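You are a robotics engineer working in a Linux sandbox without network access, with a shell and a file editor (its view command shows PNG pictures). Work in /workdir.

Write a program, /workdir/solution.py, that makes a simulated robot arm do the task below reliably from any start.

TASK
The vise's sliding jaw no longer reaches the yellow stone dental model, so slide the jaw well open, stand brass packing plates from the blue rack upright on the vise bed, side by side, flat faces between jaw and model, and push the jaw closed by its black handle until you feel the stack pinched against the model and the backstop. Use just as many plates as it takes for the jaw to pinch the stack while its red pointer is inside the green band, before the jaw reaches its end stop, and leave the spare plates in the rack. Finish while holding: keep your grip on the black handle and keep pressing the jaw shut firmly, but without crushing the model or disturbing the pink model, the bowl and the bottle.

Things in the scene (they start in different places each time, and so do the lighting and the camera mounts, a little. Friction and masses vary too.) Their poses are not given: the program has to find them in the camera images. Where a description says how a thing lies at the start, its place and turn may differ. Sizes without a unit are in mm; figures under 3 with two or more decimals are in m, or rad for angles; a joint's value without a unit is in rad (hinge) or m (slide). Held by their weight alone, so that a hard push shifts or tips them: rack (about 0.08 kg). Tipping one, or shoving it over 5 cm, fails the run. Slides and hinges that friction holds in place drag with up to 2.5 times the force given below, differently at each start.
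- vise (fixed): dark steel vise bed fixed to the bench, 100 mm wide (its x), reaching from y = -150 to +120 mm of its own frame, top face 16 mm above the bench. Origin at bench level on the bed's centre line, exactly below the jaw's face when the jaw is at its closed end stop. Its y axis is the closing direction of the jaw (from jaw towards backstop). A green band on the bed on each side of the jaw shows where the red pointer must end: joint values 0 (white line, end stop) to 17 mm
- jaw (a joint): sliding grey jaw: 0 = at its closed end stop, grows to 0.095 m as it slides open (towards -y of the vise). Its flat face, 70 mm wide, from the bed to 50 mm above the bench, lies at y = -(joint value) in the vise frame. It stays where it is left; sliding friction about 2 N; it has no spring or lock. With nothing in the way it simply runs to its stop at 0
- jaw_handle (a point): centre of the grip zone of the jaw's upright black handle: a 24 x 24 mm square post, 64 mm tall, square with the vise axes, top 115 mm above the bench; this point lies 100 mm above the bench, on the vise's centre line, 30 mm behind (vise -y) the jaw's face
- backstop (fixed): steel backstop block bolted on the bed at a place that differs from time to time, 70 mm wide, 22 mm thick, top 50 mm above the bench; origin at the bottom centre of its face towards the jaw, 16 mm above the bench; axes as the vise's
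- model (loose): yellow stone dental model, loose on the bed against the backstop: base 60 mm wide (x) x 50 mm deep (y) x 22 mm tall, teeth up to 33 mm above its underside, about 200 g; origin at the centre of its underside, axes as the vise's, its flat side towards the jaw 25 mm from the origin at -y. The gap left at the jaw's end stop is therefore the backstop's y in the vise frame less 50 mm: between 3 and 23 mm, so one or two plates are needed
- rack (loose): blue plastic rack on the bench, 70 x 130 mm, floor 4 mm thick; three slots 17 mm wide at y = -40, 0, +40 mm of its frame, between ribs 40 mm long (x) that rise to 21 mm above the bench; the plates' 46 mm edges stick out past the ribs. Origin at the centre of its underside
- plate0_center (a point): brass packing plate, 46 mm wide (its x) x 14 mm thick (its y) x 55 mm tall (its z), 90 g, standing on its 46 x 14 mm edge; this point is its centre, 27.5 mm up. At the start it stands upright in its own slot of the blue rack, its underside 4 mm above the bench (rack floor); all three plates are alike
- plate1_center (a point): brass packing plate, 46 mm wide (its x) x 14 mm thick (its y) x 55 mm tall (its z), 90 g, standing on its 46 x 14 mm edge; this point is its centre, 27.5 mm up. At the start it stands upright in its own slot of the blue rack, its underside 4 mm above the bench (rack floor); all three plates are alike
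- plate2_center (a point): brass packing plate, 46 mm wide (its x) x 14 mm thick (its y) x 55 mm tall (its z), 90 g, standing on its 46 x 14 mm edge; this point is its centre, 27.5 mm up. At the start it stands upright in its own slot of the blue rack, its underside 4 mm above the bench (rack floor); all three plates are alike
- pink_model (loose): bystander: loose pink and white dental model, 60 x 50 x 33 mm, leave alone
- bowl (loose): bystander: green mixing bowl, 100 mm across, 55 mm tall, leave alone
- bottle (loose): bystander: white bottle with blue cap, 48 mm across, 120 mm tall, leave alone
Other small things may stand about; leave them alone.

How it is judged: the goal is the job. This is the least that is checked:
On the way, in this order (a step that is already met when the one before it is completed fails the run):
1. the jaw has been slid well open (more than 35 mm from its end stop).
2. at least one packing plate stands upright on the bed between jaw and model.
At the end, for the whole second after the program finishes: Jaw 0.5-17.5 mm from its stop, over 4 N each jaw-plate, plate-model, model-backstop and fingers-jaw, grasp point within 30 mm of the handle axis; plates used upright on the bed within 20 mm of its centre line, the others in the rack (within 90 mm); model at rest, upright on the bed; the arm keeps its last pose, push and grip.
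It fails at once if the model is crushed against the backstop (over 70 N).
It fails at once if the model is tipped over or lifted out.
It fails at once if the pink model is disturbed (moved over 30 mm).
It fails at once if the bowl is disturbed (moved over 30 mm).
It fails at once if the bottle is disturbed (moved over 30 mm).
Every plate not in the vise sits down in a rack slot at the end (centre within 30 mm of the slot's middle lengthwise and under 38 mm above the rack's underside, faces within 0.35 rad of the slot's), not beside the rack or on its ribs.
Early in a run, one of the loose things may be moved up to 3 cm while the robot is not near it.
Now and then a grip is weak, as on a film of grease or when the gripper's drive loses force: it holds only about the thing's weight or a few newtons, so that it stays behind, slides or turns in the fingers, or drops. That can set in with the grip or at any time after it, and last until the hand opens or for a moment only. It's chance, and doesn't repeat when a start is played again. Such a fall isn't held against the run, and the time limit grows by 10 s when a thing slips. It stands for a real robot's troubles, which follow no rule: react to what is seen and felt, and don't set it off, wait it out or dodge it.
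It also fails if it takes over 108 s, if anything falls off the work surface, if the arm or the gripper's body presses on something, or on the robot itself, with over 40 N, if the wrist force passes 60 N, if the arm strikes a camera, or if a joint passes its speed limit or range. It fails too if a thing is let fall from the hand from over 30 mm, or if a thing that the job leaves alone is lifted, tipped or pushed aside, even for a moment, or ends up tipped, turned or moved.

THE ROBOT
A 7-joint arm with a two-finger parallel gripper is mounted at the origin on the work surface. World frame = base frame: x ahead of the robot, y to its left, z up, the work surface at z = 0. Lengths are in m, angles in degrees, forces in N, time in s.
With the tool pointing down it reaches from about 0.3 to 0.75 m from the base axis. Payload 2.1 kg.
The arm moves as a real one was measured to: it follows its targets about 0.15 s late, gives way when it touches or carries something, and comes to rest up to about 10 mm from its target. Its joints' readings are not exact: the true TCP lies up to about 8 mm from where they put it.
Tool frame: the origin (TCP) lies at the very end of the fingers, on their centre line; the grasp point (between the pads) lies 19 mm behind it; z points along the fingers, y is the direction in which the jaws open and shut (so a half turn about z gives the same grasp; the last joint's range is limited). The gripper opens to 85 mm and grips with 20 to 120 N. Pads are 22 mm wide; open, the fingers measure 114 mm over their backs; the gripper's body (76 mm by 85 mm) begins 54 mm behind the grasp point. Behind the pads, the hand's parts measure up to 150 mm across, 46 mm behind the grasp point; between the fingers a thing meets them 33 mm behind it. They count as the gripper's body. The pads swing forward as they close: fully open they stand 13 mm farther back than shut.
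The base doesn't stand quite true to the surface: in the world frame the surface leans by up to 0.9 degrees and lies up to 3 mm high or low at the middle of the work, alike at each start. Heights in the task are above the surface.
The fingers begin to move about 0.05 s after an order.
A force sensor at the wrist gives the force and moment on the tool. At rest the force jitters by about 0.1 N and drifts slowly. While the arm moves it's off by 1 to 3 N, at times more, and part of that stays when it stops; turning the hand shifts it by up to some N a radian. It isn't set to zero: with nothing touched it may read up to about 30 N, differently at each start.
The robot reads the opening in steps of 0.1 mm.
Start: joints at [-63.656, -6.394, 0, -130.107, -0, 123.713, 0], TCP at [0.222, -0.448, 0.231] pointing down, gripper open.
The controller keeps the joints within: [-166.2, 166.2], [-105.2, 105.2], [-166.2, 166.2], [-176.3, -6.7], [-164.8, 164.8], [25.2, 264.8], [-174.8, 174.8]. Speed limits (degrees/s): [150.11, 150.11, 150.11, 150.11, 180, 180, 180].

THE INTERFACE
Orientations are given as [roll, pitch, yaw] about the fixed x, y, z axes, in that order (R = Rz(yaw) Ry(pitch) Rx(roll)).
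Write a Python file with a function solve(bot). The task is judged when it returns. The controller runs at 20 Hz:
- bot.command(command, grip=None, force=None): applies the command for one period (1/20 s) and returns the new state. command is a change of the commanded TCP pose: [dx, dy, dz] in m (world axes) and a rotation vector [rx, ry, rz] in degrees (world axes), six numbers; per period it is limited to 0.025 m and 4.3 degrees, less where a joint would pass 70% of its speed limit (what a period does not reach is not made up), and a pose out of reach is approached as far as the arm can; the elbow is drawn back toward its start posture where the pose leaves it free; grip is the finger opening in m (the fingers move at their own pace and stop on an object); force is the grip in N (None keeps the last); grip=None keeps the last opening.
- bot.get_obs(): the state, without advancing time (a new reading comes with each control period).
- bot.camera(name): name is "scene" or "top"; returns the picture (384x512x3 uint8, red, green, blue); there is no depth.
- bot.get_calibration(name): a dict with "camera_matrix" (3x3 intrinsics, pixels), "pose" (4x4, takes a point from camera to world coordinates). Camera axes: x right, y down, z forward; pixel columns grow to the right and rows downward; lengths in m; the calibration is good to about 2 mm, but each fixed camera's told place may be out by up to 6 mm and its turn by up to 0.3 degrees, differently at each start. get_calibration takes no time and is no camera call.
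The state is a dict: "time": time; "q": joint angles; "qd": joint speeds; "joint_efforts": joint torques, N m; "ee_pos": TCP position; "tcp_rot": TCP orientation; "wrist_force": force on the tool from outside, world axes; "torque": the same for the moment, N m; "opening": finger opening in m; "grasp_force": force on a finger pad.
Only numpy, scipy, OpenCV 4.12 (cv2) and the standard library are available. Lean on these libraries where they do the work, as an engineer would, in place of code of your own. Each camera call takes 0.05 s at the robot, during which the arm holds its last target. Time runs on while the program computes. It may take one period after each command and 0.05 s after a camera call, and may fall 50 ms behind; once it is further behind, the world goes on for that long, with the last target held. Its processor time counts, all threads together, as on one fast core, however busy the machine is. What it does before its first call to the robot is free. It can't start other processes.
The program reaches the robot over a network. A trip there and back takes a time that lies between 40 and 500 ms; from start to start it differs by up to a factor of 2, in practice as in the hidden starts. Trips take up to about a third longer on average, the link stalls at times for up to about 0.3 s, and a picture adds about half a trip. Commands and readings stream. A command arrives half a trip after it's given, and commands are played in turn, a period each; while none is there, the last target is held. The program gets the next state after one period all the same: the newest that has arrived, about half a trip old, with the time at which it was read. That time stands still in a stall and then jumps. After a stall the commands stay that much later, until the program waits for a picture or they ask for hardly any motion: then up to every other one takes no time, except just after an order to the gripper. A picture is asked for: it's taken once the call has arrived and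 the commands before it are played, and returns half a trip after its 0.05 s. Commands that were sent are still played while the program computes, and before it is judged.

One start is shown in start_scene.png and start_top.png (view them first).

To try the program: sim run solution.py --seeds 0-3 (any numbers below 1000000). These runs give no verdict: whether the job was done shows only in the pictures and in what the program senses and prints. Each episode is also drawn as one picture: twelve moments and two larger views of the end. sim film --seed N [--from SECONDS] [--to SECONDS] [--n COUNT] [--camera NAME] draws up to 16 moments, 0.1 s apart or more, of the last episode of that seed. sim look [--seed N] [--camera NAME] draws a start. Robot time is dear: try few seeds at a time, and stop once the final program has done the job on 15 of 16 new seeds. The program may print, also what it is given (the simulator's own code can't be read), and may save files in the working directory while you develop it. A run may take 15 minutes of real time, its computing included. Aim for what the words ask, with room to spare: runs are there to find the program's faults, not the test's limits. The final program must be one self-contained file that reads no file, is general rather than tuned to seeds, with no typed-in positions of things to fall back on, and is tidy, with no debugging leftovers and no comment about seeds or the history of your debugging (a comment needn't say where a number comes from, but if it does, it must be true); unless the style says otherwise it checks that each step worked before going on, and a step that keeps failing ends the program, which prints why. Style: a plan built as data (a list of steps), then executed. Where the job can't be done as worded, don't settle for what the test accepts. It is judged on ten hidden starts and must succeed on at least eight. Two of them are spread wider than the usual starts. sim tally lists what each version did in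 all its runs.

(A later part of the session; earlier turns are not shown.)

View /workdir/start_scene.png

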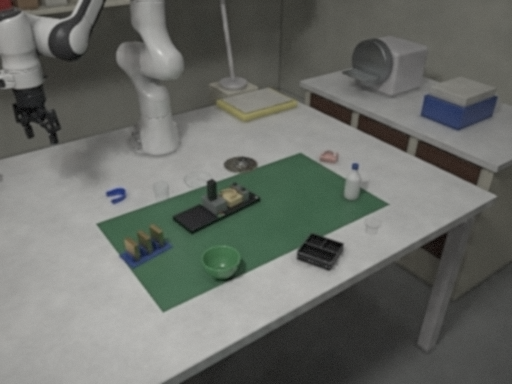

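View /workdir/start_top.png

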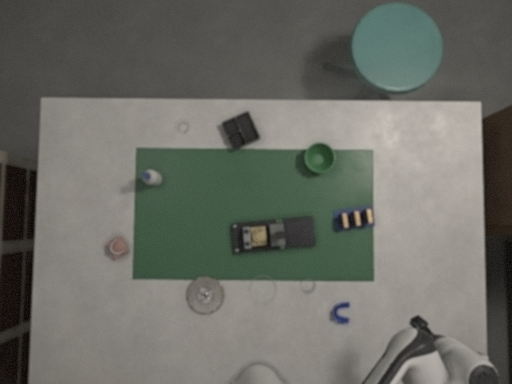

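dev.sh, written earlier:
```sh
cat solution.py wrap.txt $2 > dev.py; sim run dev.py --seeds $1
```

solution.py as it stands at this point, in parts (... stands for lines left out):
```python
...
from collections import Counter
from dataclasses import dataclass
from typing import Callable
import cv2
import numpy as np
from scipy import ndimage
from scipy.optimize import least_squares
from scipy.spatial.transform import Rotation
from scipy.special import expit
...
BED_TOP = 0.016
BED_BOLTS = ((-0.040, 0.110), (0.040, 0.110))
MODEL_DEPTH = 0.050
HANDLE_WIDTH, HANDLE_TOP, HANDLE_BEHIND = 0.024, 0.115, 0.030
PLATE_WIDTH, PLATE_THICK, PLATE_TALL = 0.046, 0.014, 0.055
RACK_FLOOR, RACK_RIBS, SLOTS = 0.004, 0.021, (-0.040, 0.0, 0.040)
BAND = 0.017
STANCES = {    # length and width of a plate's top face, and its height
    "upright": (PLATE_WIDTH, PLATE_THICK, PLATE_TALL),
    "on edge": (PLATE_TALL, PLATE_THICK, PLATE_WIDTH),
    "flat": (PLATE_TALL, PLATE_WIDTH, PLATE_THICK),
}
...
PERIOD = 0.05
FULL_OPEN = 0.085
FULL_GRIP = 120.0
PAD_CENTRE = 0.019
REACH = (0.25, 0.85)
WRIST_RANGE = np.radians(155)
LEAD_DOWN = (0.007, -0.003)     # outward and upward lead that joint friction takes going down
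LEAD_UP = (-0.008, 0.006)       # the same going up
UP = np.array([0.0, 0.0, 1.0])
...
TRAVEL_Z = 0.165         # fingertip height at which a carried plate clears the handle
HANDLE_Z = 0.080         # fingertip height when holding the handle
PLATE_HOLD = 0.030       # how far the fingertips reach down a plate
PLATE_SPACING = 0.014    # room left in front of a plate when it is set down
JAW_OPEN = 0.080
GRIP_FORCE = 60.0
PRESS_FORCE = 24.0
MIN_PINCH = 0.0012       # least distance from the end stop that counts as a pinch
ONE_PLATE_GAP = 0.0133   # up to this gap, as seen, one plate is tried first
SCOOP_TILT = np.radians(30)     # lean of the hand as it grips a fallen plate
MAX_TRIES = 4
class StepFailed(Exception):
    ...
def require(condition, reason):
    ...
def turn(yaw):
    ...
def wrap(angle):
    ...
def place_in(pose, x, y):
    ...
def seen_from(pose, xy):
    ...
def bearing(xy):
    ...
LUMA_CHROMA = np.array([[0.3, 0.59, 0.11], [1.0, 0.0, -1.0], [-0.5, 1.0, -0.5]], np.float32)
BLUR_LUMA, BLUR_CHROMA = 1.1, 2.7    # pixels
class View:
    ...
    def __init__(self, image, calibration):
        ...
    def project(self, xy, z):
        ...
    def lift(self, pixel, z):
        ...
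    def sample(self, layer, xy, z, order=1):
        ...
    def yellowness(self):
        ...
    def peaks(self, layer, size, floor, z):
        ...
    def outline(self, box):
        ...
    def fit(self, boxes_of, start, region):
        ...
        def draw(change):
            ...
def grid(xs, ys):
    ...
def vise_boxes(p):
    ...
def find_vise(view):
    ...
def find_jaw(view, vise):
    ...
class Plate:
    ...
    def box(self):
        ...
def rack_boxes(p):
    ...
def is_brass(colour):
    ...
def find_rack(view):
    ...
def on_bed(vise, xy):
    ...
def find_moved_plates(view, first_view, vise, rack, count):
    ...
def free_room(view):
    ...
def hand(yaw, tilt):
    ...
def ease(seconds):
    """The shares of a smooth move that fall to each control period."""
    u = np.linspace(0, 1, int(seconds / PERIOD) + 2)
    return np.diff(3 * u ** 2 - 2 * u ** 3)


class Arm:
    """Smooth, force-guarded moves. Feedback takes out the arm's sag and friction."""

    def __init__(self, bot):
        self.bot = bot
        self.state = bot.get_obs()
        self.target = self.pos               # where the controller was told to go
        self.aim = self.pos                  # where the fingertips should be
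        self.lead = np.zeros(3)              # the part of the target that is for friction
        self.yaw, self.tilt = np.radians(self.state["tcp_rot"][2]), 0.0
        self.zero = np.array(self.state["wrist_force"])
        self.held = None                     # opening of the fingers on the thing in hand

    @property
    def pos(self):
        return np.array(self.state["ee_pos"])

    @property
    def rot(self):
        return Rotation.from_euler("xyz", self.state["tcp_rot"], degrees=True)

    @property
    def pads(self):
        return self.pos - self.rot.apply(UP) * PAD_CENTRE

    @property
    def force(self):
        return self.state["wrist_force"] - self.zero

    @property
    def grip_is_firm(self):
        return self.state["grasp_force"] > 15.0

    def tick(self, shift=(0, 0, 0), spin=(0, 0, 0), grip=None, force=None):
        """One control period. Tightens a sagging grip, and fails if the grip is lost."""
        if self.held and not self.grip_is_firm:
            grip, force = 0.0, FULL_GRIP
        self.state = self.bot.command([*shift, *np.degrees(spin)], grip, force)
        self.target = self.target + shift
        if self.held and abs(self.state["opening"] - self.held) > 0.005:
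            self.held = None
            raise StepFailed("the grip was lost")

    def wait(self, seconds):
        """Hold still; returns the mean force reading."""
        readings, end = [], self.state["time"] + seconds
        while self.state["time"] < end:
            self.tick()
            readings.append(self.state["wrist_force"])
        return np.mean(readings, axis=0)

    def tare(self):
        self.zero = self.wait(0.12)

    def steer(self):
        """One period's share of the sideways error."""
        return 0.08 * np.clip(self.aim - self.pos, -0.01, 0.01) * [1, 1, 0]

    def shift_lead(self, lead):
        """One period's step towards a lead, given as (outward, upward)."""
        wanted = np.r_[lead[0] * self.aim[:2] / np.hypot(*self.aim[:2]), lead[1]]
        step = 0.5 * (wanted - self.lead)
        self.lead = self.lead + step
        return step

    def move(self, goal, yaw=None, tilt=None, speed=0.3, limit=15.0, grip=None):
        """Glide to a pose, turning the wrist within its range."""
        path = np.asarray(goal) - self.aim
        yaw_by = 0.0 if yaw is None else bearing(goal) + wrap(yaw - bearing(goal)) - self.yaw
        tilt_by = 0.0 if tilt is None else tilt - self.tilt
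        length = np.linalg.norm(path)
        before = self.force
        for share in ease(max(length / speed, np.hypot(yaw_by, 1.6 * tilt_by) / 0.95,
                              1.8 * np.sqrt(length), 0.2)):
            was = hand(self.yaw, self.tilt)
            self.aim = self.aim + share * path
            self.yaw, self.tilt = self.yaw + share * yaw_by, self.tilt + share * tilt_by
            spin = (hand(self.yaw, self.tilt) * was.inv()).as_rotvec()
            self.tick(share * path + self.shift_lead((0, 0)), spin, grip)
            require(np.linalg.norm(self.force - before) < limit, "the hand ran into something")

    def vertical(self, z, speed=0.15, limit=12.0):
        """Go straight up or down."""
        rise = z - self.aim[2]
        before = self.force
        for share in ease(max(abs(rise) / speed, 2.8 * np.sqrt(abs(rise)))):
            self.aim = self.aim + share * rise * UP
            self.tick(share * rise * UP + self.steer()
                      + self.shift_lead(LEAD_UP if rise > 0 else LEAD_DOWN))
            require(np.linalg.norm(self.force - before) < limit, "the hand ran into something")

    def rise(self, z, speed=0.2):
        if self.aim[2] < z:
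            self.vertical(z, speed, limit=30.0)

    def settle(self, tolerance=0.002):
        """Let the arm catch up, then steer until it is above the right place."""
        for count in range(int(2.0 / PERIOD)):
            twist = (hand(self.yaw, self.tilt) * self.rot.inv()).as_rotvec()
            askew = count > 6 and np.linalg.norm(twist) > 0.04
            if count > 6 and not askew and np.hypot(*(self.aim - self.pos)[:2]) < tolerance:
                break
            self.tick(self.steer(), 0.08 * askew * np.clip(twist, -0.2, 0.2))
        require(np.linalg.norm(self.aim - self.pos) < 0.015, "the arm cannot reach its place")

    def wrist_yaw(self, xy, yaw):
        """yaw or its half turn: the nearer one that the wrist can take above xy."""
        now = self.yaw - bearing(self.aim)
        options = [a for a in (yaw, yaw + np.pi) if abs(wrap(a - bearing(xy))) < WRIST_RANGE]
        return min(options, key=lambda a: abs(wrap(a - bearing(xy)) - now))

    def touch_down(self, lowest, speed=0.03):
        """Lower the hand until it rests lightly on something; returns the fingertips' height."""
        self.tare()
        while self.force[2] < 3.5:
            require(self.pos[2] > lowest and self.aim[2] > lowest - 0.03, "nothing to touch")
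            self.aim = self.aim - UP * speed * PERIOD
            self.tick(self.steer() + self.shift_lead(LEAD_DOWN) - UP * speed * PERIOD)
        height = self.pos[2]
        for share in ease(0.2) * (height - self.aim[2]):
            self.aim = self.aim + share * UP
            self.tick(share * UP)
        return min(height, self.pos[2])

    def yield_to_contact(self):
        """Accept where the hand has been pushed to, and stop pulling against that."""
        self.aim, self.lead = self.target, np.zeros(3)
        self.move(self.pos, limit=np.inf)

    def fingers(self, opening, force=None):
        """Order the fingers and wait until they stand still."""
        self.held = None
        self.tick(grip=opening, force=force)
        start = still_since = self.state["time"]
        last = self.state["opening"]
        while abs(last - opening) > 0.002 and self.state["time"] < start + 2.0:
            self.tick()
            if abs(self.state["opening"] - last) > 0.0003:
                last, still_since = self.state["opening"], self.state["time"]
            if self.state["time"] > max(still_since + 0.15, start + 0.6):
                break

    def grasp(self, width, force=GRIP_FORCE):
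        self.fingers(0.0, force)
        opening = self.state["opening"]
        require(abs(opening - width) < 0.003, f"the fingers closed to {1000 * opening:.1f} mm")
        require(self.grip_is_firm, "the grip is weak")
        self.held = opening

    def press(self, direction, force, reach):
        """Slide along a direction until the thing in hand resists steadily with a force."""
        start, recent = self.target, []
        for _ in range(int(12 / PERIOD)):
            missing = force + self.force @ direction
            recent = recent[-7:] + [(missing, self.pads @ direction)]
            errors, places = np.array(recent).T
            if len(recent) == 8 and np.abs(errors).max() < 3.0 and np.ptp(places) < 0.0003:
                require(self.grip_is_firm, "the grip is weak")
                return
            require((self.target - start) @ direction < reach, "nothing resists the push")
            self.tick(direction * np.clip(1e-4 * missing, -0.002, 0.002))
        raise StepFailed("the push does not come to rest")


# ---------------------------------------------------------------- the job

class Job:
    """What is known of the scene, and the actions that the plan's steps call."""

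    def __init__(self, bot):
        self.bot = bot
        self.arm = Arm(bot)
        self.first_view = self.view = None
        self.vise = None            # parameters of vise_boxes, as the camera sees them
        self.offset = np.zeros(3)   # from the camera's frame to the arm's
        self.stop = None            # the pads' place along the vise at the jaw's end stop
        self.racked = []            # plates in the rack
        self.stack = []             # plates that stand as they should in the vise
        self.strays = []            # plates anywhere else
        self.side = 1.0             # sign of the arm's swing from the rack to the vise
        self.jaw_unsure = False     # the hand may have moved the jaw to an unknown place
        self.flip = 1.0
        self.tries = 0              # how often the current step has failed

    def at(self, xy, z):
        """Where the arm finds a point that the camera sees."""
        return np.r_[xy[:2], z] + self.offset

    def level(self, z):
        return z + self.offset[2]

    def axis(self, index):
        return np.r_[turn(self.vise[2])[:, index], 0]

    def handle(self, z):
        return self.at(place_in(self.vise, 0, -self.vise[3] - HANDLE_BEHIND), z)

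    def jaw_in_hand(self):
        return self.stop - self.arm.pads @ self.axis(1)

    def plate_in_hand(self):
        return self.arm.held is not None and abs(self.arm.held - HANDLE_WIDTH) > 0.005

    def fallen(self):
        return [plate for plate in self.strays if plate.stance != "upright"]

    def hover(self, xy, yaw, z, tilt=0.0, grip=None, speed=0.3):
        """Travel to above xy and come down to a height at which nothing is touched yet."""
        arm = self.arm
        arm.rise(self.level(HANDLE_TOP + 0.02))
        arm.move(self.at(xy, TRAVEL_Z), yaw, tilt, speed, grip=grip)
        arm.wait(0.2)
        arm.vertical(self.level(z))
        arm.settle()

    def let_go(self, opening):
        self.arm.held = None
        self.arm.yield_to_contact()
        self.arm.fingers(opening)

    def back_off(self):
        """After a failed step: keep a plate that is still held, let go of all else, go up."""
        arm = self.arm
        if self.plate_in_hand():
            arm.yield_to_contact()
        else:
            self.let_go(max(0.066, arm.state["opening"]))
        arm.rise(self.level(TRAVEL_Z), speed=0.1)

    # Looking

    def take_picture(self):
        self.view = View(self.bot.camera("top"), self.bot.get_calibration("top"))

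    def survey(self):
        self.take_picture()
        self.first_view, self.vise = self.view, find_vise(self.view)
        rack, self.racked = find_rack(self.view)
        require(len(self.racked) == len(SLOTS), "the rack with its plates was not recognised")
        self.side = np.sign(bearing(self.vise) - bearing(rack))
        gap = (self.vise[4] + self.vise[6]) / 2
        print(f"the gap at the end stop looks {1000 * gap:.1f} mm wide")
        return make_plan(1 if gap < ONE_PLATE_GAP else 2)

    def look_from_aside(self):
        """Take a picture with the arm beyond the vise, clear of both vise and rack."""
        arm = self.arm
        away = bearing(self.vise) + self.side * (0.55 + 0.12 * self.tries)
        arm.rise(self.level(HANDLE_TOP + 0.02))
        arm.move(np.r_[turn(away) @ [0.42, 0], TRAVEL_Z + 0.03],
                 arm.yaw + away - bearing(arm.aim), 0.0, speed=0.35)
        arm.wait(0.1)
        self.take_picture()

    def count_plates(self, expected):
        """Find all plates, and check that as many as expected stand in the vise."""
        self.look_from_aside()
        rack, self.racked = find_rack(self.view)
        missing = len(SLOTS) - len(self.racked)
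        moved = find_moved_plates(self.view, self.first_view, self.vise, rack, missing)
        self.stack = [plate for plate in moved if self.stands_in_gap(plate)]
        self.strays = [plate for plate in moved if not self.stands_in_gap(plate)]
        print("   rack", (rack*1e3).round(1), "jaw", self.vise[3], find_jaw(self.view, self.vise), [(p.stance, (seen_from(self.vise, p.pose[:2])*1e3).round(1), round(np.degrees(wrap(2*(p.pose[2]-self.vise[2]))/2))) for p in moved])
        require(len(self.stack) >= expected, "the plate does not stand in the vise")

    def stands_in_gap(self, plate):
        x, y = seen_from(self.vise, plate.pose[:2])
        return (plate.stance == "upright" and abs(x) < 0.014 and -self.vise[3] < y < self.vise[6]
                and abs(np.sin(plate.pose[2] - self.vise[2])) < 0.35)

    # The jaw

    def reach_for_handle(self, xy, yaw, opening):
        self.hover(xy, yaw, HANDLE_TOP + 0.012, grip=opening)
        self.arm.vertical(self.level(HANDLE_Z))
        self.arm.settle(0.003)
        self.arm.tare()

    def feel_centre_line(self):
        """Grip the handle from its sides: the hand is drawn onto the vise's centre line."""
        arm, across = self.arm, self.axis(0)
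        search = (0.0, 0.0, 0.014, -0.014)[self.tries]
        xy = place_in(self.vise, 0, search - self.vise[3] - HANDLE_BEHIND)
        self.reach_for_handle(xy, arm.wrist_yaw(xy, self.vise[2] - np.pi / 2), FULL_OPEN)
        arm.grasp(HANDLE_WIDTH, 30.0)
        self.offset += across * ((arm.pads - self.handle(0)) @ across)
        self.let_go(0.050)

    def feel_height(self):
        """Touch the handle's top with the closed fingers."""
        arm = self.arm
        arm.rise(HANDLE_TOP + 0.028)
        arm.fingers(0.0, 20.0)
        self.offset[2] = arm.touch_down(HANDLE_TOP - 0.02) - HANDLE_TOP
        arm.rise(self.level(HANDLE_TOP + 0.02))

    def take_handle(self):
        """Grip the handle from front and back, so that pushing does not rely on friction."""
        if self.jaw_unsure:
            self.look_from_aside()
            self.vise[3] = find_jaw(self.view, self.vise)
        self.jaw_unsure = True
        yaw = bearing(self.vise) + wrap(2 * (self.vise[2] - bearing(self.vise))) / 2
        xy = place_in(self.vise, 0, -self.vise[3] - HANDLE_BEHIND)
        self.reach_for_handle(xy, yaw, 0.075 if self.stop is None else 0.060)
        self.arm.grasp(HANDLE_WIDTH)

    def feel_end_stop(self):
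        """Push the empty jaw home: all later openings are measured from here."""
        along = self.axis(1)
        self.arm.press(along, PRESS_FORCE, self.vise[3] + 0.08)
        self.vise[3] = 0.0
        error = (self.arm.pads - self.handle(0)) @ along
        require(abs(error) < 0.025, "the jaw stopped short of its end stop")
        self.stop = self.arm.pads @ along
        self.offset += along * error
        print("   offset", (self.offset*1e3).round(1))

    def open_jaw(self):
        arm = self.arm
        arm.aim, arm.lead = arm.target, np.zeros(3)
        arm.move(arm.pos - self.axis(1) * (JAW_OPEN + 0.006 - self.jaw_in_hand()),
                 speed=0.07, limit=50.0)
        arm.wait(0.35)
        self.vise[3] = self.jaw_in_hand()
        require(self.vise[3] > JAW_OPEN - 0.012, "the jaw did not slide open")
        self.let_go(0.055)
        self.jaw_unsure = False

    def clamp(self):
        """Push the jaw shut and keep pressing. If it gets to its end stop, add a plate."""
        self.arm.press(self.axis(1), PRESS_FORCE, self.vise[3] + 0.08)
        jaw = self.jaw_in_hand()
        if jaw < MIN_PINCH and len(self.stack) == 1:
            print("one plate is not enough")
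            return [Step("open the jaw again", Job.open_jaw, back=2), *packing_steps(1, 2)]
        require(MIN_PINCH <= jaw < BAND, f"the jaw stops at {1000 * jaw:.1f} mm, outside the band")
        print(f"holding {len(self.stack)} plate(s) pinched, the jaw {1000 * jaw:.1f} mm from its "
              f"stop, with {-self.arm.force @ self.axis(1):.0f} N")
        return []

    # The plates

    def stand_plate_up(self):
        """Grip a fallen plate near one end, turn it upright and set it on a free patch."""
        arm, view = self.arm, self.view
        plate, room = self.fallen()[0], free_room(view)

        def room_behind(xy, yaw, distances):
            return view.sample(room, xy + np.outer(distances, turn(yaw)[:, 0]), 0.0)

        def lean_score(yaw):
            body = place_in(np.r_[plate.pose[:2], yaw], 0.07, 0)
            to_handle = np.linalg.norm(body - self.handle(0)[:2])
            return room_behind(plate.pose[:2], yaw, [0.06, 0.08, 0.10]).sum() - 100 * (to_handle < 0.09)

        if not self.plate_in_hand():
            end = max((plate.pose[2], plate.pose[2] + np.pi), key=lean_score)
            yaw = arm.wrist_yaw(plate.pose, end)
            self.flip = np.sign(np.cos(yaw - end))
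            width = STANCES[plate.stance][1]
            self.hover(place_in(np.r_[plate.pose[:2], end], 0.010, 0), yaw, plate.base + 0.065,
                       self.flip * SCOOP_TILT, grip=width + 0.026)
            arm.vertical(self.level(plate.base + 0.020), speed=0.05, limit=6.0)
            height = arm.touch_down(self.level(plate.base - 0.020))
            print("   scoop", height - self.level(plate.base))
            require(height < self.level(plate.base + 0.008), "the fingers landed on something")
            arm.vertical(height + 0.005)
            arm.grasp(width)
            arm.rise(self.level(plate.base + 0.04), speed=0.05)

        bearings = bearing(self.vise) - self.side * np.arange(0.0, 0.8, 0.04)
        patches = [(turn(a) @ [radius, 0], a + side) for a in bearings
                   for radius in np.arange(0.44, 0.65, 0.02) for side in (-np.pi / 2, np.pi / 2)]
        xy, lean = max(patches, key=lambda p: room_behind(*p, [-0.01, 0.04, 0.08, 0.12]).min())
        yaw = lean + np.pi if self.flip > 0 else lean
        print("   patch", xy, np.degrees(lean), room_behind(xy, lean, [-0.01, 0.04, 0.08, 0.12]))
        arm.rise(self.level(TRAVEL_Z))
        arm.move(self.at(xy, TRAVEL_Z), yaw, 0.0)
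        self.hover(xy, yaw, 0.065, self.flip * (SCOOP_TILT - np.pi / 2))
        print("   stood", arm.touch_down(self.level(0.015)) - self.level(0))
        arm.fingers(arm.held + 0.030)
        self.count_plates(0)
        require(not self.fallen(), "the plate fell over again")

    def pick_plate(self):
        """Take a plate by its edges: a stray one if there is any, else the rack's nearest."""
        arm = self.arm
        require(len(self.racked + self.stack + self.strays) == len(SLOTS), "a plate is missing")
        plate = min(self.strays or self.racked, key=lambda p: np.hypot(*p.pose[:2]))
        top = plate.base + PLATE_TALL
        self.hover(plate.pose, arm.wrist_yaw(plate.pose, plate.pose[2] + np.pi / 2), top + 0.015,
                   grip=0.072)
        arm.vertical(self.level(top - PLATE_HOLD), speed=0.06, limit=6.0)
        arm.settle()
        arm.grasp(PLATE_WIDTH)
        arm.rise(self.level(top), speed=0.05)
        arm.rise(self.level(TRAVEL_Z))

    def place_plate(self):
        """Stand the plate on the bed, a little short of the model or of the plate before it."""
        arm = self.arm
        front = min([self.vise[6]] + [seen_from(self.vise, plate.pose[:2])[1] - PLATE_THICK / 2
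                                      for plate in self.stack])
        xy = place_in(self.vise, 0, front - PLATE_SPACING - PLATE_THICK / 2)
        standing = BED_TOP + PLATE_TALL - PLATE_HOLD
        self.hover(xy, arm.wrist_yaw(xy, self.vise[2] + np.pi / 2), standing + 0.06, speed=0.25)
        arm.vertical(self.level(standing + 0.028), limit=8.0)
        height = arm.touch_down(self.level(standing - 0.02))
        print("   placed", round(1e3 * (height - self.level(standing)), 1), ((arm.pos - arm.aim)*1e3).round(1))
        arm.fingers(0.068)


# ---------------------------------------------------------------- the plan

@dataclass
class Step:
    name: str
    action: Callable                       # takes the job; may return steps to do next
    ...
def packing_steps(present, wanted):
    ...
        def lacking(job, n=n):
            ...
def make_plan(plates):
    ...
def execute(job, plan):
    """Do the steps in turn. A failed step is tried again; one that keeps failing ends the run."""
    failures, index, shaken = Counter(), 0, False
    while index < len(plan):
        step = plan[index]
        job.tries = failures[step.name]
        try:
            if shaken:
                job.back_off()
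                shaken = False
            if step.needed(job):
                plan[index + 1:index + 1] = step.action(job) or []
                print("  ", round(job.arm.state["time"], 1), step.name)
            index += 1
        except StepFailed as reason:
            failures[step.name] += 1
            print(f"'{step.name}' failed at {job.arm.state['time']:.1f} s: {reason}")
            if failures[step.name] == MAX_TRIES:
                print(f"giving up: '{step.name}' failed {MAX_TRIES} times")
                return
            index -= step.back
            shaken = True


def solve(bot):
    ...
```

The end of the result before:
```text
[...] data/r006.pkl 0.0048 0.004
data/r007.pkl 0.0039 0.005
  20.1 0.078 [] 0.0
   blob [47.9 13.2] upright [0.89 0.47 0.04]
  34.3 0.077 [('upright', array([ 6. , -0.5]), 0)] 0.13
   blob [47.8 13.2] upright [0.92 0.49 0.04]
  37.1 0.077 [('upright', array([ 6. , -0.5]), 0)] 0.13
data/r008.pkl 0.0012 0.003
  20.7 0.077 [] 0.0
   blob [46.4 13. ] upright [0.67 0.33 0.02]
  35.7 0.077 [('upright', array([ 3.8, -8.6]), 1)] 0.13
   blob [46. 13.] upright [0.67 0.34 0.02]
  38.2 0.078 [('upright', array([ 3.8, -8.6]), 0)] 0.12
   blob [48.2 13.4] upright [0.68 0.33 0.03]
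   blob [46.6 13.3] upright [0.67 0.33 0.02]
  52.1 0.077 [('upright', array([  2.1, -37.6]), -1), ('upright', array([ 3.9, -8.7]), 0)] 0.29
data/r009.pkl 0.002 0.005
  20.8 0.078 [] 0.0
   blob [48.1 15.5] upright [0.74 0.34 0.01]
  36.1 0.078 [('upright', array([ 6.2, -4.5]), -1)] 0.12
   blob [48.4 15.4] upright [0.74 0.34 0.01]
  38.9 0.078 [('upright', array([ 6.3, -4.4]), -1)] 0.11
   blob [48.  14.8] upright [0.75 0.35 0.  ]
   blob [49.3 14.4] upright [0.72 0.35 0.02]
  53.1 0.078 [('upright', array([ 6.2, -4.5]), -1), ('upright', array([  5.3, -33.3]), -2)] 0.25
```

```bash
cd /workdir; python3 - <<'E'
s=open('solution.py').read()
s=s.replace("                plan[index + 1:index + 1] = step.action(job) or []\n","""                rest = step.action(job)
                if rest is not None:
                    plan[index + 1:] = rest
""").replace("may return steps to do next","may return the rest of the plan")
open('solution.py','w').write(s)
E
sh dev.sh 12-15 | grep -v blob
```

```text
seed 12: ran (46.73 s, 1.01 s of it while the program computed)
  peaks (forces smoothed over 0.04 s; joint_speed as a share of its limit): {'wrist_N': 24.12, 'joint_speed': 0.65}
  printed:
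    the gap at the end stop looks 7.9 mm wide
       0.0 survey the bench
       7.0 feel the centre line
       10.1 feel the handle's height
       14.8 take the handle to open
       offset [ 2.5 -0.4  6.2]
       16.3 feel the end stop
       19.0 open the jaw
       rack [ 516.2 -200.1  100.6    2.     2.     1.8] jaw 0.08236339154149441 0.081 []
       20.9 find the plates
       29.9 pick plate 1
       placed -1.5 [ 1.6  0.  -0.1]
       35.3 place plate 1
       rack [ 5.163e+02 -2.001e+02  1.015e+02  2.000e+00  1.900e+00 -2.000e-01] jaw 0.08236339154149441 0.082 [('upright', array([  1.3, -17. ]), 2)]
       37.4 check plate 1
       42.0 take the handle to close
    holding 1 plate(s) pinched, the jaw 6.4 mm from its stop, with 23 N
       45.3 press the jaw shut
    log 10
seed 13: ran (65.17 s, 1.09 s of it while the program computed)
  peaks (forces smoothed over 0.04 s; joint_speed as a share of its limit): {'wrist_N': 24.45, 'joint_speed': 0.59}
  printed:
    the gap at the end stop looks 21.2 mm wide
       0.0 survey the bench
       9.0 feel the centre line
       12.1 feel the handle's height
       16.9 take the handle to open
       offset [-0.2 -1.9  6.4]
       18.2 feel the end stop
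       21.0 open the jaw
       rack [ 5.430e+02 -1.687e+02  3.258e+02 -3.800e+00 -1.000e-01  1.900e+00] jaw 0.08051077598683054 0.081 []
       23.0 find the plates
       30.4 pick plate 1
       placed -3.6 [ 0.5 -0.4 -0.3]
       36.0 place plate 1
       rack [ 5.426e+02 -1.682e+02  3.357e+02 -3.100e+00  4.000e-01  6.800e+00] jaw 0.08051077598683054 0.08 [('upright', array([ 0.9, -2.9]), 0)]
       38.1 check plate 1
       47.5 pick plate 2
       placed 5.0 [ 0.5 -0.5 -0.3]
       53.2 place plate 2
       rack [ 542.3 -167.7  342.5   -2.4    3.1    5.3] jaw 0.08051077598683054 0.081 [('upright', array([ 0.8, -3.5]), 0), ('upright', array([  0.2, -30.2]), 1)]
       55.4 check plate 2
       60.4 take the handle to close
    holding 2 plate(s) pinched, the jaw 6.1 mm from its stop, with 24 N
       63.7 press the jaw shut
    log 12
seed 14: ran (74.47 s, 1.18 s of it while the program computed)
  peaks (forces smoothed over 0.04 s; joint_speed as a share of its limit): {'wrist_N': 24.38, 'joint_speed': 0.5}
  printed:
    the gap at the end stop looks 13.5 mm wide
       0.0 survey the bench
       7.1 feel the centre line
       10.1 feel the handle's height
       14.8 take the handle to open
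       offset [ 8.6 -2.8  7.3]
       16.6 feel the end stop
       19.3 open the jaw
       rack [ 5.912e+02 -2.064e+02  3.095e+02  5.000e-01 -0.000e+00 -3.800e+00] jaw 0.08136341283731625 0.079 []
       21.5 find the plates
    'pick plate 1' failed at 29.1 s: the grip is weak
       rack [ 5.913e+02 -2.066e+02  3.102e+02  4.000e-01 -2.000e-01 -1.300e+00] jaw 0.08136341283731625 0.079 []
       32.6 find the plates
       41.2 pick plate 1
       placed -5.3 [ 1.6 -0.2 -0.1]
       46.3 place plate 1
       rack [ 5.913e+02 -2.068e+02  3.148e+02  7.000e-01  2.000e-01  8.800e+00] jaw 0.08136341283731625 0.08 [('upright', array([  3.6, -10. ]), 1)]
       48.5 check plate 1
       57.4 pick plate 2
       placed -2.2 [ 1.1 -0.3 -0.1]
       62.3 place plate 2
       rack [ 591.2 -206.7  310.5    0.8    7.5    5.3] jaw 0.08136341283731625 0.079 [('upright', array([  3.4, -38.6]), 0), ('upright', array([  3.6, -10. ]), 1)]
       64.5 check plate 2
       69.7 take the handle to close
    holding 2 plate(s) pinched, the jaw 13.8 mm from its stop, with 24 N
       73.0 press the jaw shut
    log 13
seed 15: ran (60.42 s, 1.04 s of it while the program computed)
  peaks (forces smoothed over 0.04 s; joint_speed as a share of its limit): {'wrist_N': 24.05, 'joint_speed': 0.65}
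  printed:
    the gap at the end stop looks 5.9 mm wide
       0.0 survey the bench
       6.7 feel the centre line
       9.7 feel the handle's height
       14.4 take the handle to open
       offset [ 5.4 -0.   6.3]
       16.1 feel the end stop
       18.9 open the jaw
       rack [ 5.356e+02 -3.898e+02 -3.420e+01 -2.000e-01  2.500e+00  2.100e+00] jaw 0.08306367462384306 0.081 []
       20.8 find the plates
    'pick plate 1' failed at 28.9 s: the grip is weak
       rack [ 5.357e+02 -3.899e+02 -3.540e+01 -3.000e-01  2.400e+00  3.800e+00] jaw 0.08306367462384306 0.082 []
       33.2 find the plates
       42.7 pick plate 1
       placed -3.8 [ 0.8 -0.4 -0.1]
       49.0 place plate 1
       rack [ 5.357e+02 -3.898e+02 -3.760e+01 -2.000e-01  2.600e+00  2.900e+00] jaw 0.08306367462384306 0.081 [('upright', array([ -0., -21.]), 1)]
       51.1 check plate 1
       55.7 take the handle to close
    holding 1 plate(s) pinched, the jaw 8.1 mm from its stop, with 24 N
       59.0 press the jaw shut
    log 11
seed 12 drawn, picture: /workdir/pics/film_27_12.png
seed 13 drawn, picture: /workdir/pics/film_27_13.png
seed 14 drawn, picture: /workdir/pics/film_27_14.png
seed 15 drawn, picture: /workdir/pics/film_27_15.png
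4 run
```

```bash
cd /workdir; cat > tr.py <<'E'
import pickle,numpy as np,sys
np.set_printoptions(precision=1,suppress=True,linewidth=200)
I,L=pickle.load(open('data/r%03d.pkl'%int(sys.argv[1]),'rb'))
for l in L[::int(sys.argv[4])]:
  if float(sys.argv[2])<l['time']<float(sys.argv[3]): print('%.2f'%l['time'],l['ee_pos']*1e3,(l['cmd']-l['ee_pos'])*1e3,l['tcp_rot'],l['q'][[2,4,5,6]],(l['wrist_force']-L[0]['wrist_force']),round(l['opening']*1e3,1),round(l['grasp_force'],1))
E
python3 tr.py 13 28.3 30 1; echo; python3 tr.py 13 35 42 3; python3 pl.py 12 36 64
```

View /workdir/p.png

```text
28.35 [ 583.6 -171.7   35.5] [ 3.6  0.1 -2.2] [179.5   0.5 -71.7] [ -2.7   2.2 141.6  53.7] [-0.3  0.1  0.1] 72.0 0.0
28.40 [ 583.8 -171.7   35.4] [ 3.4  0.1 -2.2] [179.5   0.5 -71.7] [ -2.7   2.2 141.6  53.7] [-0.3 -0.1 -0.2] 69.6 0.0
28.45 [ 584.1 -171.8   35.4] [ 3.2  0.2 -2.1] [179.5   0.5 -71.7] [ -2.7   2.2 141.6  53.7] [-0.2  0.  -0.1] 62.6 0.0
28.50 [ 584.2 -171.8   35.3] [ 3.1  0.2 -2. ] [179.5   0.5 -71.7] [ -2.6   2.2 141.6  53.7] [-0.1 -0.  -0.1] 55.3 0.0
28.55 [ 584.2 -171.8   35.1] [ 3.   0.2 -1.8] [179.5   0.5 -71.7] [ -2.6   2.2 141.6  53.7] [-0.7  0.  -0.3] 47.7 0.0
28.60 [ 585.3 -172.2   36.1] [ 1.9  0.6 -2.8] [179.6   0.4 -71.7] [ -2.6   2.2 141.6  53.7] [ 0.2 -0.2  0.2] 45.1 62.2
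28.65 [ 585.9 -172.3   36.3] [ 1.4  0.7 -3. ] [179.7   0.4 -71.7] [ -2.6   2.2 141.6  53.7] [ 0.3 -0.4 -0.2] 45.1 62.3
28.70 [ 585.6 -172.2   35.7] [ 1.6  0.6 -2.5] [179.6   0.4 -71.7] [ -2.5   2.2 141.6  53.7] [-0.2 -0.1 -0.5] 45.1 62.3
28.75 [ 585.6 -172.2   35.5] [ 1.7  0.6 -2.2] [179.6   0.5 -71.7] [ -2.5   2.2 141.6  53.7] [ 0.6 -0.3 -0. ] 45.1 62.5
28.80 [ 585.7 -172.3   35.5] [ 1.5  0.6 -2.2] [179.6   0.5 -71.7] [ -2.5   2.2 141.6  53.7] [-0.2 -0.2  1.3] 45.1 62.3
28.85 [ 585.7 -172.2   35.5] [ 1.5  0.6 -2.2] [179.6   0.5 -71.7] [ -2.5   2.2 141.6  53.8] [-0.2 -0.2 -0.4] 45.8 19.2
28.89 [ 585.6 -172.2   35.3] [ 1.6  0.6 -2. ] [179.6   0.5 -71.7] [ -2.5   2.2 141.6  53.8] [ 0.1 -0.3  0.3] 45.9 4.9
28.95 [ 585.7 -172.    35.2] [ 1.6  0.4 -1.9] [179.6   0.5 -71.7] [ -2.4   2.2 141.6  53.8] [-0.2 -0.2  0. ] 46.0 2.0
28.99 [ 585.7 -171.9   35.2] [ 1.6  0.3 -1.9] [179.6   0.5 -71.7] [ -2.4   2.2 141.6  53.8] [-0.2 -0.2  0.1] 46.0 1.9
29.05 [ 585.6 -172.    35.1] [ 1.7  0.3 -1.8] [179.6   0.5 -71.7] [ -2.4   2.2 141.6  53.8] [-0.1 -0.1  0.1] 46.0 1.9
29.10 [ 585.6 -171.9   35.1] [ 1.5  0.3 -1.6] [179.6   0.5 -71.7] [ -2.4   2.2 141.6  53.8] [-0.1 -0.2  0.1] 46.0 1.8
29.15 [ 585.7 -171.9   35.1] [ 1.   0.2 -1.2] [179.6   0.6 -71.7] [ -2.3   2.2 141.6  53.8] [-0.2 -0.3  0.2] 46.0 1.8
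29.20 [ 585.6 -171.9   35.1] [ 0.6  0.  -0.6] [179.6   0.6 -71.7] [ -2.3   2.2 141.6  53.8] [-0.1 -0.3  0.2] 46.0 1.8
29.25 [ 585.6 -171.9   35.1] [ 0.2 -0.  -0.1] [179.6   0.6 -71.7] [ -2.3   2.2 141.6  53.8] [-0.2 -0.2  0.1] 46.0 1.8
29.30 [ 585.6 -171.9   35.1] [-0. -0.  0.] [179.7   0.6 -71.7] [ -2.3   2.2 141.6  53.8] [-0.1 -0.3  0.1] 46.0 1.8
29.35 [ 585.6 -172.    35. ] [0.  0.  0.1] [179.7   0.6 -71.7] [ -2.3   2.2 141.6  53.8] [ 0.  -0.1  0.1] 46.0 1.8
29.40 [ 585.6 -171.9   35. ] [ 0.  -0.   0.1] [179.7   0.6 -71.7] [ -2.2   2.2 141.6  53.8] [ 0.1 -0.1  0. ] 46.0 1.8
29.45 [ 585.6 -172.    35. ] [0.1 0.1 0.1] [179.7   0.6 -71.7] [ -2.2   2.2 141.6  53.8] [ 0.1 -0.1 -0. ] 46.0 1.9
29.50 [ 585.5 -172.1   35. ] [0.1 0.1 0.1] [179.7   0.6 -71.8] [ -2.2   2.2 141.6  53.8] [-0.2 -0.   0. ] 48.3 0.0
29.55 [ 585.5 -172.3   35.1] [0.1 0.3 0. ] [179.7   0.6 -71.8] [ -2.2   2.2 141.6  53.8] [ 0.1 -0.3  0.3] 55.5 0.0
29.60 [ 585.4 -172.4   35. ] [0.2 0.5 0.1] [179.7   0.6 -71.8] [ -2.2   2.2 141.6  53.8] [-0.1 -0.1  0. ] 62.8 0.0
29.65 [ 585.4 -172.5   35. ] [0.2 0.6 0.1] [179.7   0.6 -71.8] [ -2.2   2.1 141.6  53.8] [-0.1 -0.1  0.1] 65.8 0.0
29.70 [ 585.4 -172.6   35. ] [-3.6  1.8  3.6] [179.7   0.6 -71.8] [ -2.1   2.1 141.6  53.8] [-0.  0. -0.] 66.0 0.0
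29.75 [ 585.4 -172.6   35. ] [-5.5  2.4  6.6] [179.7   0.6 -71.8] [ -2.1   2.1 141.6  53.8] [ 0.  -0.1 -0. ] 66.0 0.0
29.80 [ 585.4 -172.5   35. ] [-6.4  2.7  9.7] [179.7   0.6 -71.7] [ -2.1   2.1 141.6  53.8] [-0. -0. -0.] 66.0 0.0
29.85 [ 585.5 -172.4   35. ] [-7.   2.8 13.3] [179.7   0.6 -71.7] [ -2.1   2.1 141.6  53.8] [-0.1 -0.1  0.1] 66.0 0.0
29.90 [ 585.4 -172.4   35. ] [-7.2  2.9 17.4] [179.7   0.6 -71.7] [ -2.1   2.1 141.6  53.8] [-0.1 -0.1  0. ] 66.0 0.0
29.95 [ 585.4 -172.4   35. ] [-7.3  3.  22.2] [179.7   0.6 -71.7] [ -2.1   2.1 141.6  53.8] [-0.1 -0.1 -0.2] 66.0 0.0

35.15 [ 585.2 -177.2  170.3] [  3.7   6.8 -13.6] [-179.8   -1.3  -70.9] [ -9.1   1.9 128.1  53.1] [-0.4 -0.1  0.1] 72.0 0.0
35.30 [ 586.6 -175.7  168.9] [  2.9   6.5 -33.2] [-179.8   -1.2  -71. ] [ -8.8   1.9 128.1  53.3] [-0.   0.3  0.5] 72.0 0.0
35.45 [ 584.2 -173.7  155.5] [  5.3   5.2 -43.7] [179.2  -0.5 -71. ] [ -8.3   1.9 128.1  53.4] [-0.4 -0.6  0.7] 72.0 0.0
35.60 [ 584.  -172.7  132.7] [  6.2   4.5 -41.7] [178.4  -0.1 -71. ] [ -7.7   2.  129.6  53.5] [-0.2  0.2  0.7] 72.0 0.0
35.75 [ 585.3 -172.6  106.8] [  5.3   4.7 -27.7] [178.1  -0.  -71. ] [ -7.1   2.1 132.1  53.5] [-0.8 -0.2  0.8] 72.0 0.0
35.90 [ 586.4 -172.7   86. ] [ 4.4  5.  -7.7] [178.1  -0.  -71. ] [ -6.6   2.2 134.4  53.5] [-0.4 -0.3 -1.4] 72.0 0.0
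36.05 [ 587.7 -172.7   76.2] [3.  5.2 2.1] [178.2  -0.1 -71. ] [ -6.2   2.2 135.6  53.6] [ 0.2 -0.  -0.8] 72.0 0.0
36.20 [ 588.8 -172.5   76. ] [1.5 5.2 2.2] [178.4  -0.1 -71. ] [ -5.9   2.2 135.8  53.7] [ 0.  -0.1  0.1] 72.0 0.0
36.35 [ 589.1 -172.1   76. ] [0.6 5.  2.2] [178.5  -0.  -71.1] [ -5.6   2.2 135.8  53.7] [-0.2  0.2  0.3] 72.0 0.0
36.49 [ 589.1 -171.6   75.9] [-0.1  4.6  2.4] [178.5   0.1 -71.1] [ -5.4   2.2 135.8  53.8] [-0.2  0.1 -0. ] 72.0 0.0
36.65 [ 589.2 -171.4   75.8] [-0.8  4.3  2.5] [178.6   0.2 -71.2] [ -5.1   2.2 135.8  53.8] [-0.1 -0.  -0. ] 72.0 0.0
36.80 [ 589.2 -171.3   75.7] [-1.5  4.1  2.6] [178.6   0.3 -71.3] [ -4.9   2.2 135.8  53.8] [-0.1 -0.  -0. ] 72.0 0.0
36.95 [ 589.1 -171.3   75.6] [-2.1  4.   2.7] [178.7   0.3 -71.3] [ -4.7   2.2 135.8  53.8] [-0.1 -0.1  0. ] 72.0 0.0
37.10 [ 589.2 -171.3   75.6] [-2.8  3.9  2.7] [178.7   0.4 -71.3] [ -4.5   2.2 135.8  53.8] [-0.  -0.1 -0. ] 72.0 0.0
37.25 [ 589.1 -171.4   75.5] [-3.3  3.9  2.8] [178.8   0.5 -71.4] [ -4.3   2.2 135.8  53.8] [-0.1 -0.1 -0. ] 72.0 0.0
37.40 [ 588.9 -171.3   75.3] [-3.8  3.7  2.9] [178.8   0.5 -71.4] [ -4.1   2.2 135.8  53.8] [ 0.1 -0.   0.1] 72.0 0.0
37.55 [ 588.5 -171.3   75. ] [-4.   3.6  3.3] [178.8   0.6 -71.5] [ -4.    2.2 135.8  53.8] [-0.1 -0.2  0.2] 72.0 0.0
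37.69 [ 588.1 -171.3   74.6] [-4.   3.5  3.1] [178.8   0.7 -71.5] [ -3.8   2.2 135.8  53.8] [0.  0.1 0. ] 72.0 0.0
37.85 [ 587.7 -171.2   74.3] [-4.1  3.4 -3.1] [178.8   0.8 -71.5] [ -3.7   2.2 135.8  53.8] [ 0.  -0.1  0.2] 72.0 0.0
38.00 [ 587.1 -171.1   73.4] [ -3.7   3.1 -13.4] [178.8   0.8 -71.5] [ -3.6   2.2 136.   53.8] [ 0.3 -0.   0.5] 72.0 0.0
38.15 [ 584.2 -170.3   69.2] [ -0.8   2.1 -21.7] [178.8   0.9 -71.6] [ -3.4   2.2 136.7  53.8] [0.4 0.1 0.9] 72.0 0.0
38.30 [ 581.2 -169.5   60.2] [  3.    0.9 -22.8] [178.9   0.9 -71.6] [ -3.2   2.2 138.   53.8] [-0.9 -0.3  0.9] 72.0 0.0
38.45 [ 580.5 -169.5   47. ] [  5.1   0.4 -13.8] [178.8   0.9 -71.6] [ -3.    2.2 139.5  53.8] [ 0.4  0.  -0.2] 72.0 0.0
38.60 [ 580.6 -169.8   35.9] [ 6.4  0.2 -2.6] [178.9   0.8 -71.6] [ -2.9   2.2 140.9  53.8] [-0.2  0.3 -0.6] 72.0 0.0
38.75 [ 581.7 -170.1   32.7] [6.5 0.  0.6] [179.    0.7 -71.6] [ -2.8   2.2 141.4  53.8] [ 0.   0.1 -0.3] 72.0 0.0
38.90 [ 584.5 -170.8   34.6] [ 4.7  0.4 -1.3] [179.3   0.6 -71.6] [ -2.7   2.2 141.4  53.8] [-0.   0.2  0.3] 72.0 0.0
39.05 [ 585.9 -171.1   35.5] [ 3.5  0.6 -2.2] [179.4   0.5 -71.6] [ -2.6   2.2 141.4  53.8] [-0.2 -0.4 -0.3] 72.0 0.0
39.20 [ 586.6 -171.3   35.3] [ 2.8  0.8 -2. ] [179.5   0.5 -71.6] [ -2.5   2.2 141.4  53.8] [-0.1 -0.1 -0.1] 62.6 0.0
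39.35 [ 587.8 -171.6   35.9] [ 1.5  1.1 -2.7] [179.6   0.5 -71.7] [ -2.4   2.2 141.4  53.8] [-0.   0.1  0.2] 45.1 61.9
39.50 [ 588.1 -171.5   35.4] [ 1.2  1.1 -2.1] [179.6   0.5 -71.7] [ -2.4   2.2 141.4  53.8] [ 0.6 -0.3 -0.3] 45.1 62.2
39.65 [ 588.1 -171.6   35.3] [ 1.2  1.1 -2. ] [179.6   0.6 -71.7] [ -2.3   2.2 141.4  53.8] [-0.1 -0.1  0.9] 45.1 62.2
39.80 [ 588.1 -171.6   35.3] [-11.8   4.7  10.5] [179.6   0.6 -71.7] [ -2.3   2.2 141.4  53.8] [-0.3 -0.1  1.4] 45.1 62.2
39.95 [ 587.9 -171.5   35.3] [-13.6   5.1  21.8] [179.6   0.6 -71.7] [ -2.2   2.2 141.4  53.9] [ 0.5  0.1 -0.4] 45.1 62.2
40.10 [ 585.2 -170.9   38.7] [-11.2   4.5  28.9] [179.7   0.6 -71.7] [ -2.2   2.1 141.4  53.9] [-0.3 -0.1 -1.9] 45.1 62.2
40.25 [ 586.3 -171.2   51.2] [-12.1   4.6  21.1] [-179.6    0.1  -71.7] [ -2.2   2.  141.3  53.9] [-0.6 -0.1 -0.8] 45.1 62.1
40.40 [ 586.1 -171.    63.9] [-11.9   4.2  15.5] [-179.3   -0.1  -71.7] [ -2.1   2.  140.5  54. ] [-0.5 -0.4 -1. ] 45.1 62.0
40.55 [ 584.8 -170.6   69. ] [-10.4   3.7  28.3] [-179.3   -0.   -71.7] [ -2.1   1.9 140.   54. ] [-0.5  0.1 -0.9] 45.1 62.0
40.70 [ 584.7 -170.8   73.6] [-9.9  3.5 47.4] [-179.3   -0.   -71.7] [ -2.1   1.9 139.5  54. ] [ 0.1 -0.1 -2.2] 45.8 14.4
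40.85 [ 585.6 -170.8   91.7] [-10.5   3.4  54. ] [-179.1   -0.1  -71.7] [ -2.    1.8 137.7  54. ] [-0.7 -0.3 -2.2] 45.9 11.0
41.00 [ 586.5 -170.9  120.2] [-11.3   3.2  46. ] [-178.9   -0.1  -71.6] [ -2.    1.7 134.5  54.1] [-0.2 -0.8 -0.4] 45.9 11.0
41.15 [ 585.7 -170.5  147.1] [-10.4   2.7  30.3] [-178.8   -0.1  -71.6] [ -2.    1.6 131.3  54.1] [-0.3  0.2 -1. ] 45.9 11.0
41.30 [ 584.4 -170.3  166.3] [-1.2  6.9  7.5] [-178.8   -0.   -71.6] [ -2.    1.5 128.9  54.2] [-0.  -0.  -0.6] 45.9 11.0
41.45 [ 583.7 -170.1  174.6] [11.1 35.3 -2.1] [-178.9    0.1  -71.6] [ -1.9   1.5 127.7  54.2] [-0.4 -0.2 -0.2] 45.9 11.0
41.60 [ 586.6 -161.1  173. ] [23.7 71.2 -0.7] [-178.9    0.3  -71.8] [ -1.1   1.5 127.7  55.2] [-0.8 -2.2 -0.5] 45.9 11.0
41.75 [ 598.7 -127.4  171. ] [29.4 89.7  1.3] [-178.8    0.7  -72.2] [  0.8   1.3 127.7  59. ] [-0.6 -2.2 -0.8] 45.9 11.1
41.90 [616.1 -74.7 171.3] [29.3 87.7  0.9] [-178.5    0.8  -72.8] [  2.6   0.8 127.6  65. ] [ 0.7 -0.7 -2. ] 45.9 11.0
```

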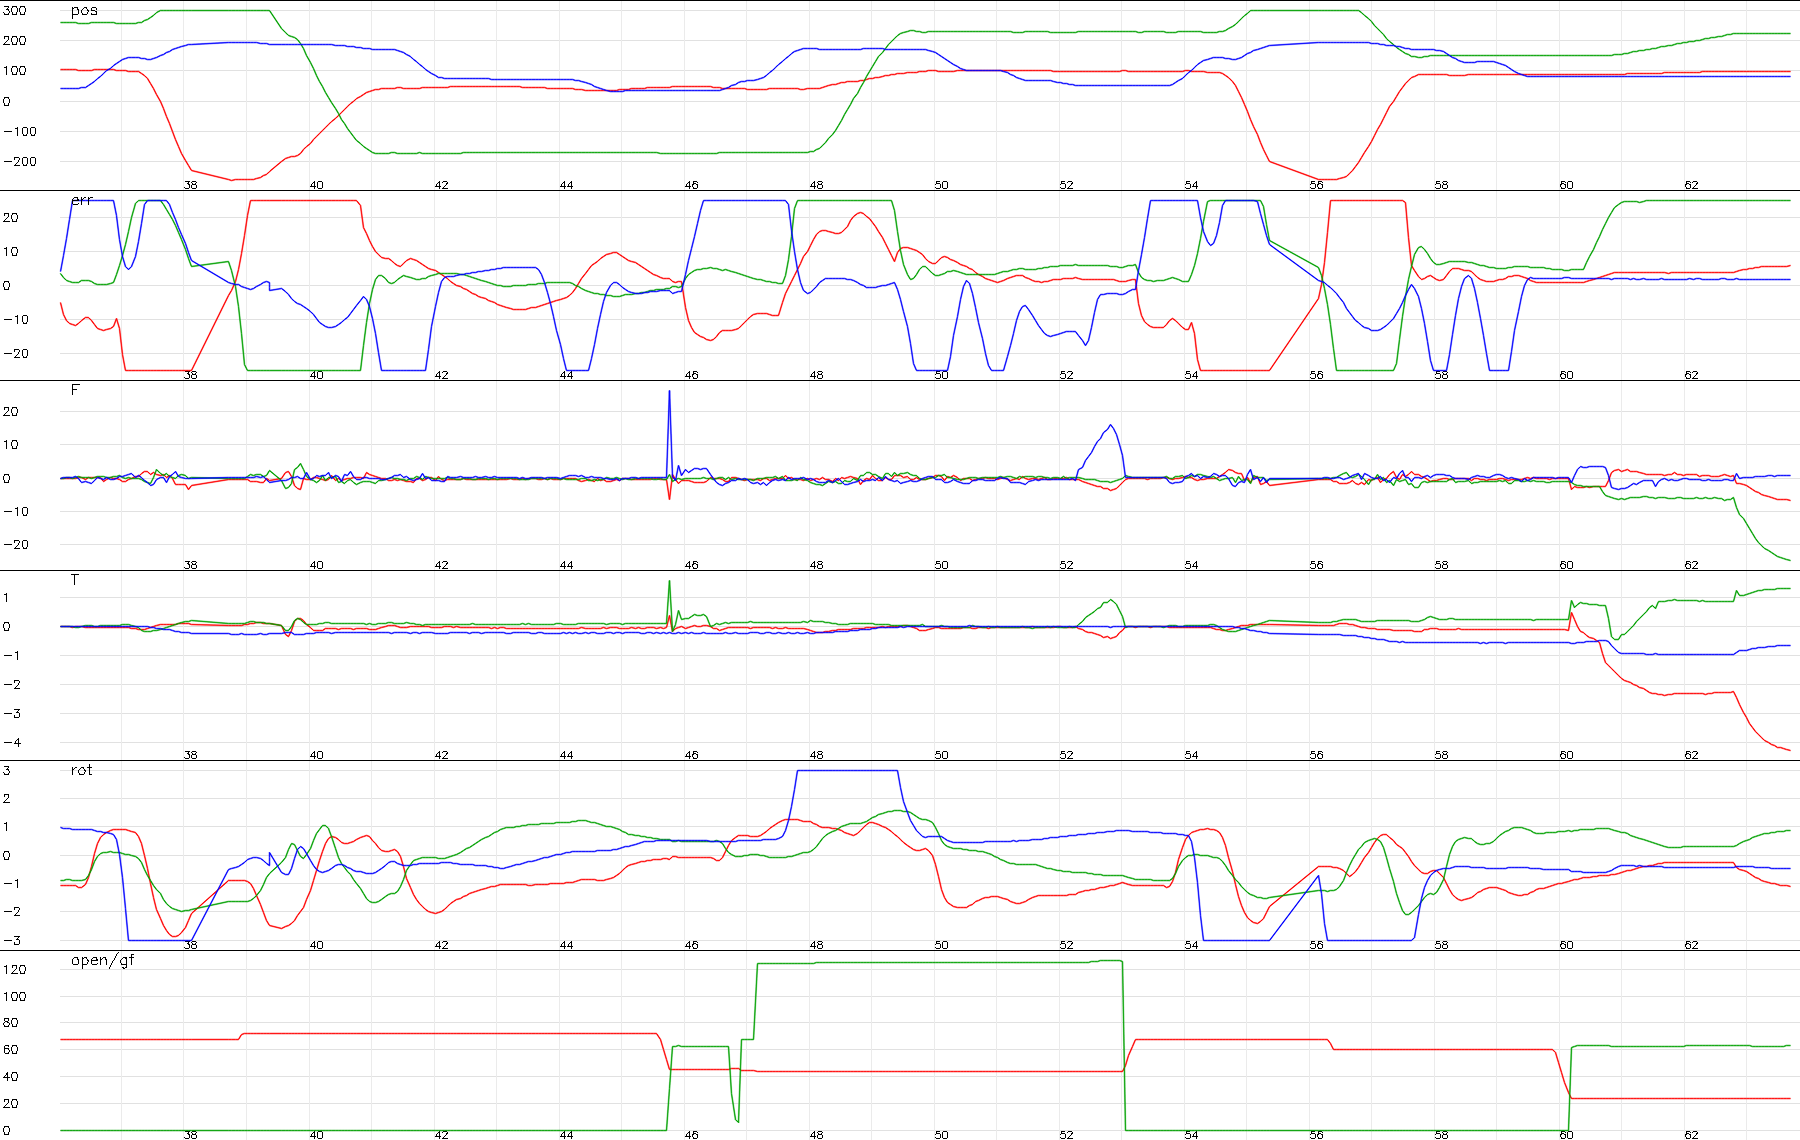

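```bash
cd /workdir; cat > wk.py <<'E'
import pickle,numpy as np,glob,sys
from scipy import ndimage
for f in sorted(glob.glob('data/r*.pkl'))[int(sys.argv[1]):]:
    I,L=pickle.load(open(f,'rb'));t,o,g=[np.array([l[k] for l in L]) for k in('time','opening','grasp_force')]
    lab,n=ndimage.label((g>.3)&(o>.01));out=[]
    for k in range(1,n+1):
        i=np.where(lab==k)[0]
        if len(i)<5:continue
        j=i[3:-1];w=j[g[j]<20]
        out.append('%dmm%s'%(o[i[-2]]*1e3,' WEAK(%.1f-%.1f of %.1f-%.1f min %.1f)'%(t[w[0]],t[w[-1]],t[i[0]],t[i[-1]],g[w].min()) if len(w) else ''))
    print(f[6:9],out)
E
python3 wk.py 0; sim tally
```

```text
000 ['23mm', '23mm', '44mm', '23mm']
001 ['23mm', '23mm', '44mm', '44mm', '23mm']
002 ['23mm', '23mm']
003 ['23mm', '23mm', '44mm', '23mm']
004 ['23mm', '23mm', '45mm', '23mm']
005 ['24mm', '23mm', '45mm', '44mm', '23mm']
006 ['23mm', '23mm']
007 ['23mm', '23mm', '44mm', '44mm']
008 ['23mm', '23mm', '44mm', '45mm', '23mm']
009 ['24mm', '23mm', '45mm', '45mm', '23mm']
010 ['23mm', '23mm', '44mm', '23mm']
011 ['23mm', '23mm', '46mm WEAK(28.7-29.3 of 28.4-29.3 min 3.2)', '45mm', '23mm']
012 ['23mm', '23mm', '45mm', '43mm WEAK(46.8-46.9 of 45.8-53.0 min 5.5)', '23mm']
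013 ['23mm', '23mm', '46mm WEAK(28.9-29.4 of 28.6-29.4 min 1.8)', '44mm WEAK(40.7-45.6 of 39.4-46.1 min 11.0)', '45mm', '23mm']
version 1, grab.py: 1 runs, on seeds 0; peak wrist force 0 N, highest fall 0 mm, largest shift of a thing to be left alone 0 mm
version 2, grab.py: 11 runs, on seeds 1-11; peak wrist force 0 N, highest fall 0 mm, largest shift of a thing to be left alone 0 mm
version 3, ex.py: 1 runs, on seeds 4; peak wrist force 22 N, highest fall 0 mm, largest shift of a thing to be left alone 0 mm
version 4, dev.py: 2 runs, on seeds 4-5; peak wrist force 26 N, highest fall 0 mm, largest shift of a thing to be left alone 0 mm
version 5, dev.py: 8 runs, on seeds 0-3,6-9; peak wrist force 26 N, highest fall 0 mm, largest shift of a thing to be left alone 0 mm
version 6, dev.py: 4 runs, on seeds 12-15; peak wrist force 24 N, highest fall 0 mm, largest shift of a thing to be left alone 0 mm
The program as it stands hasn't run.
```

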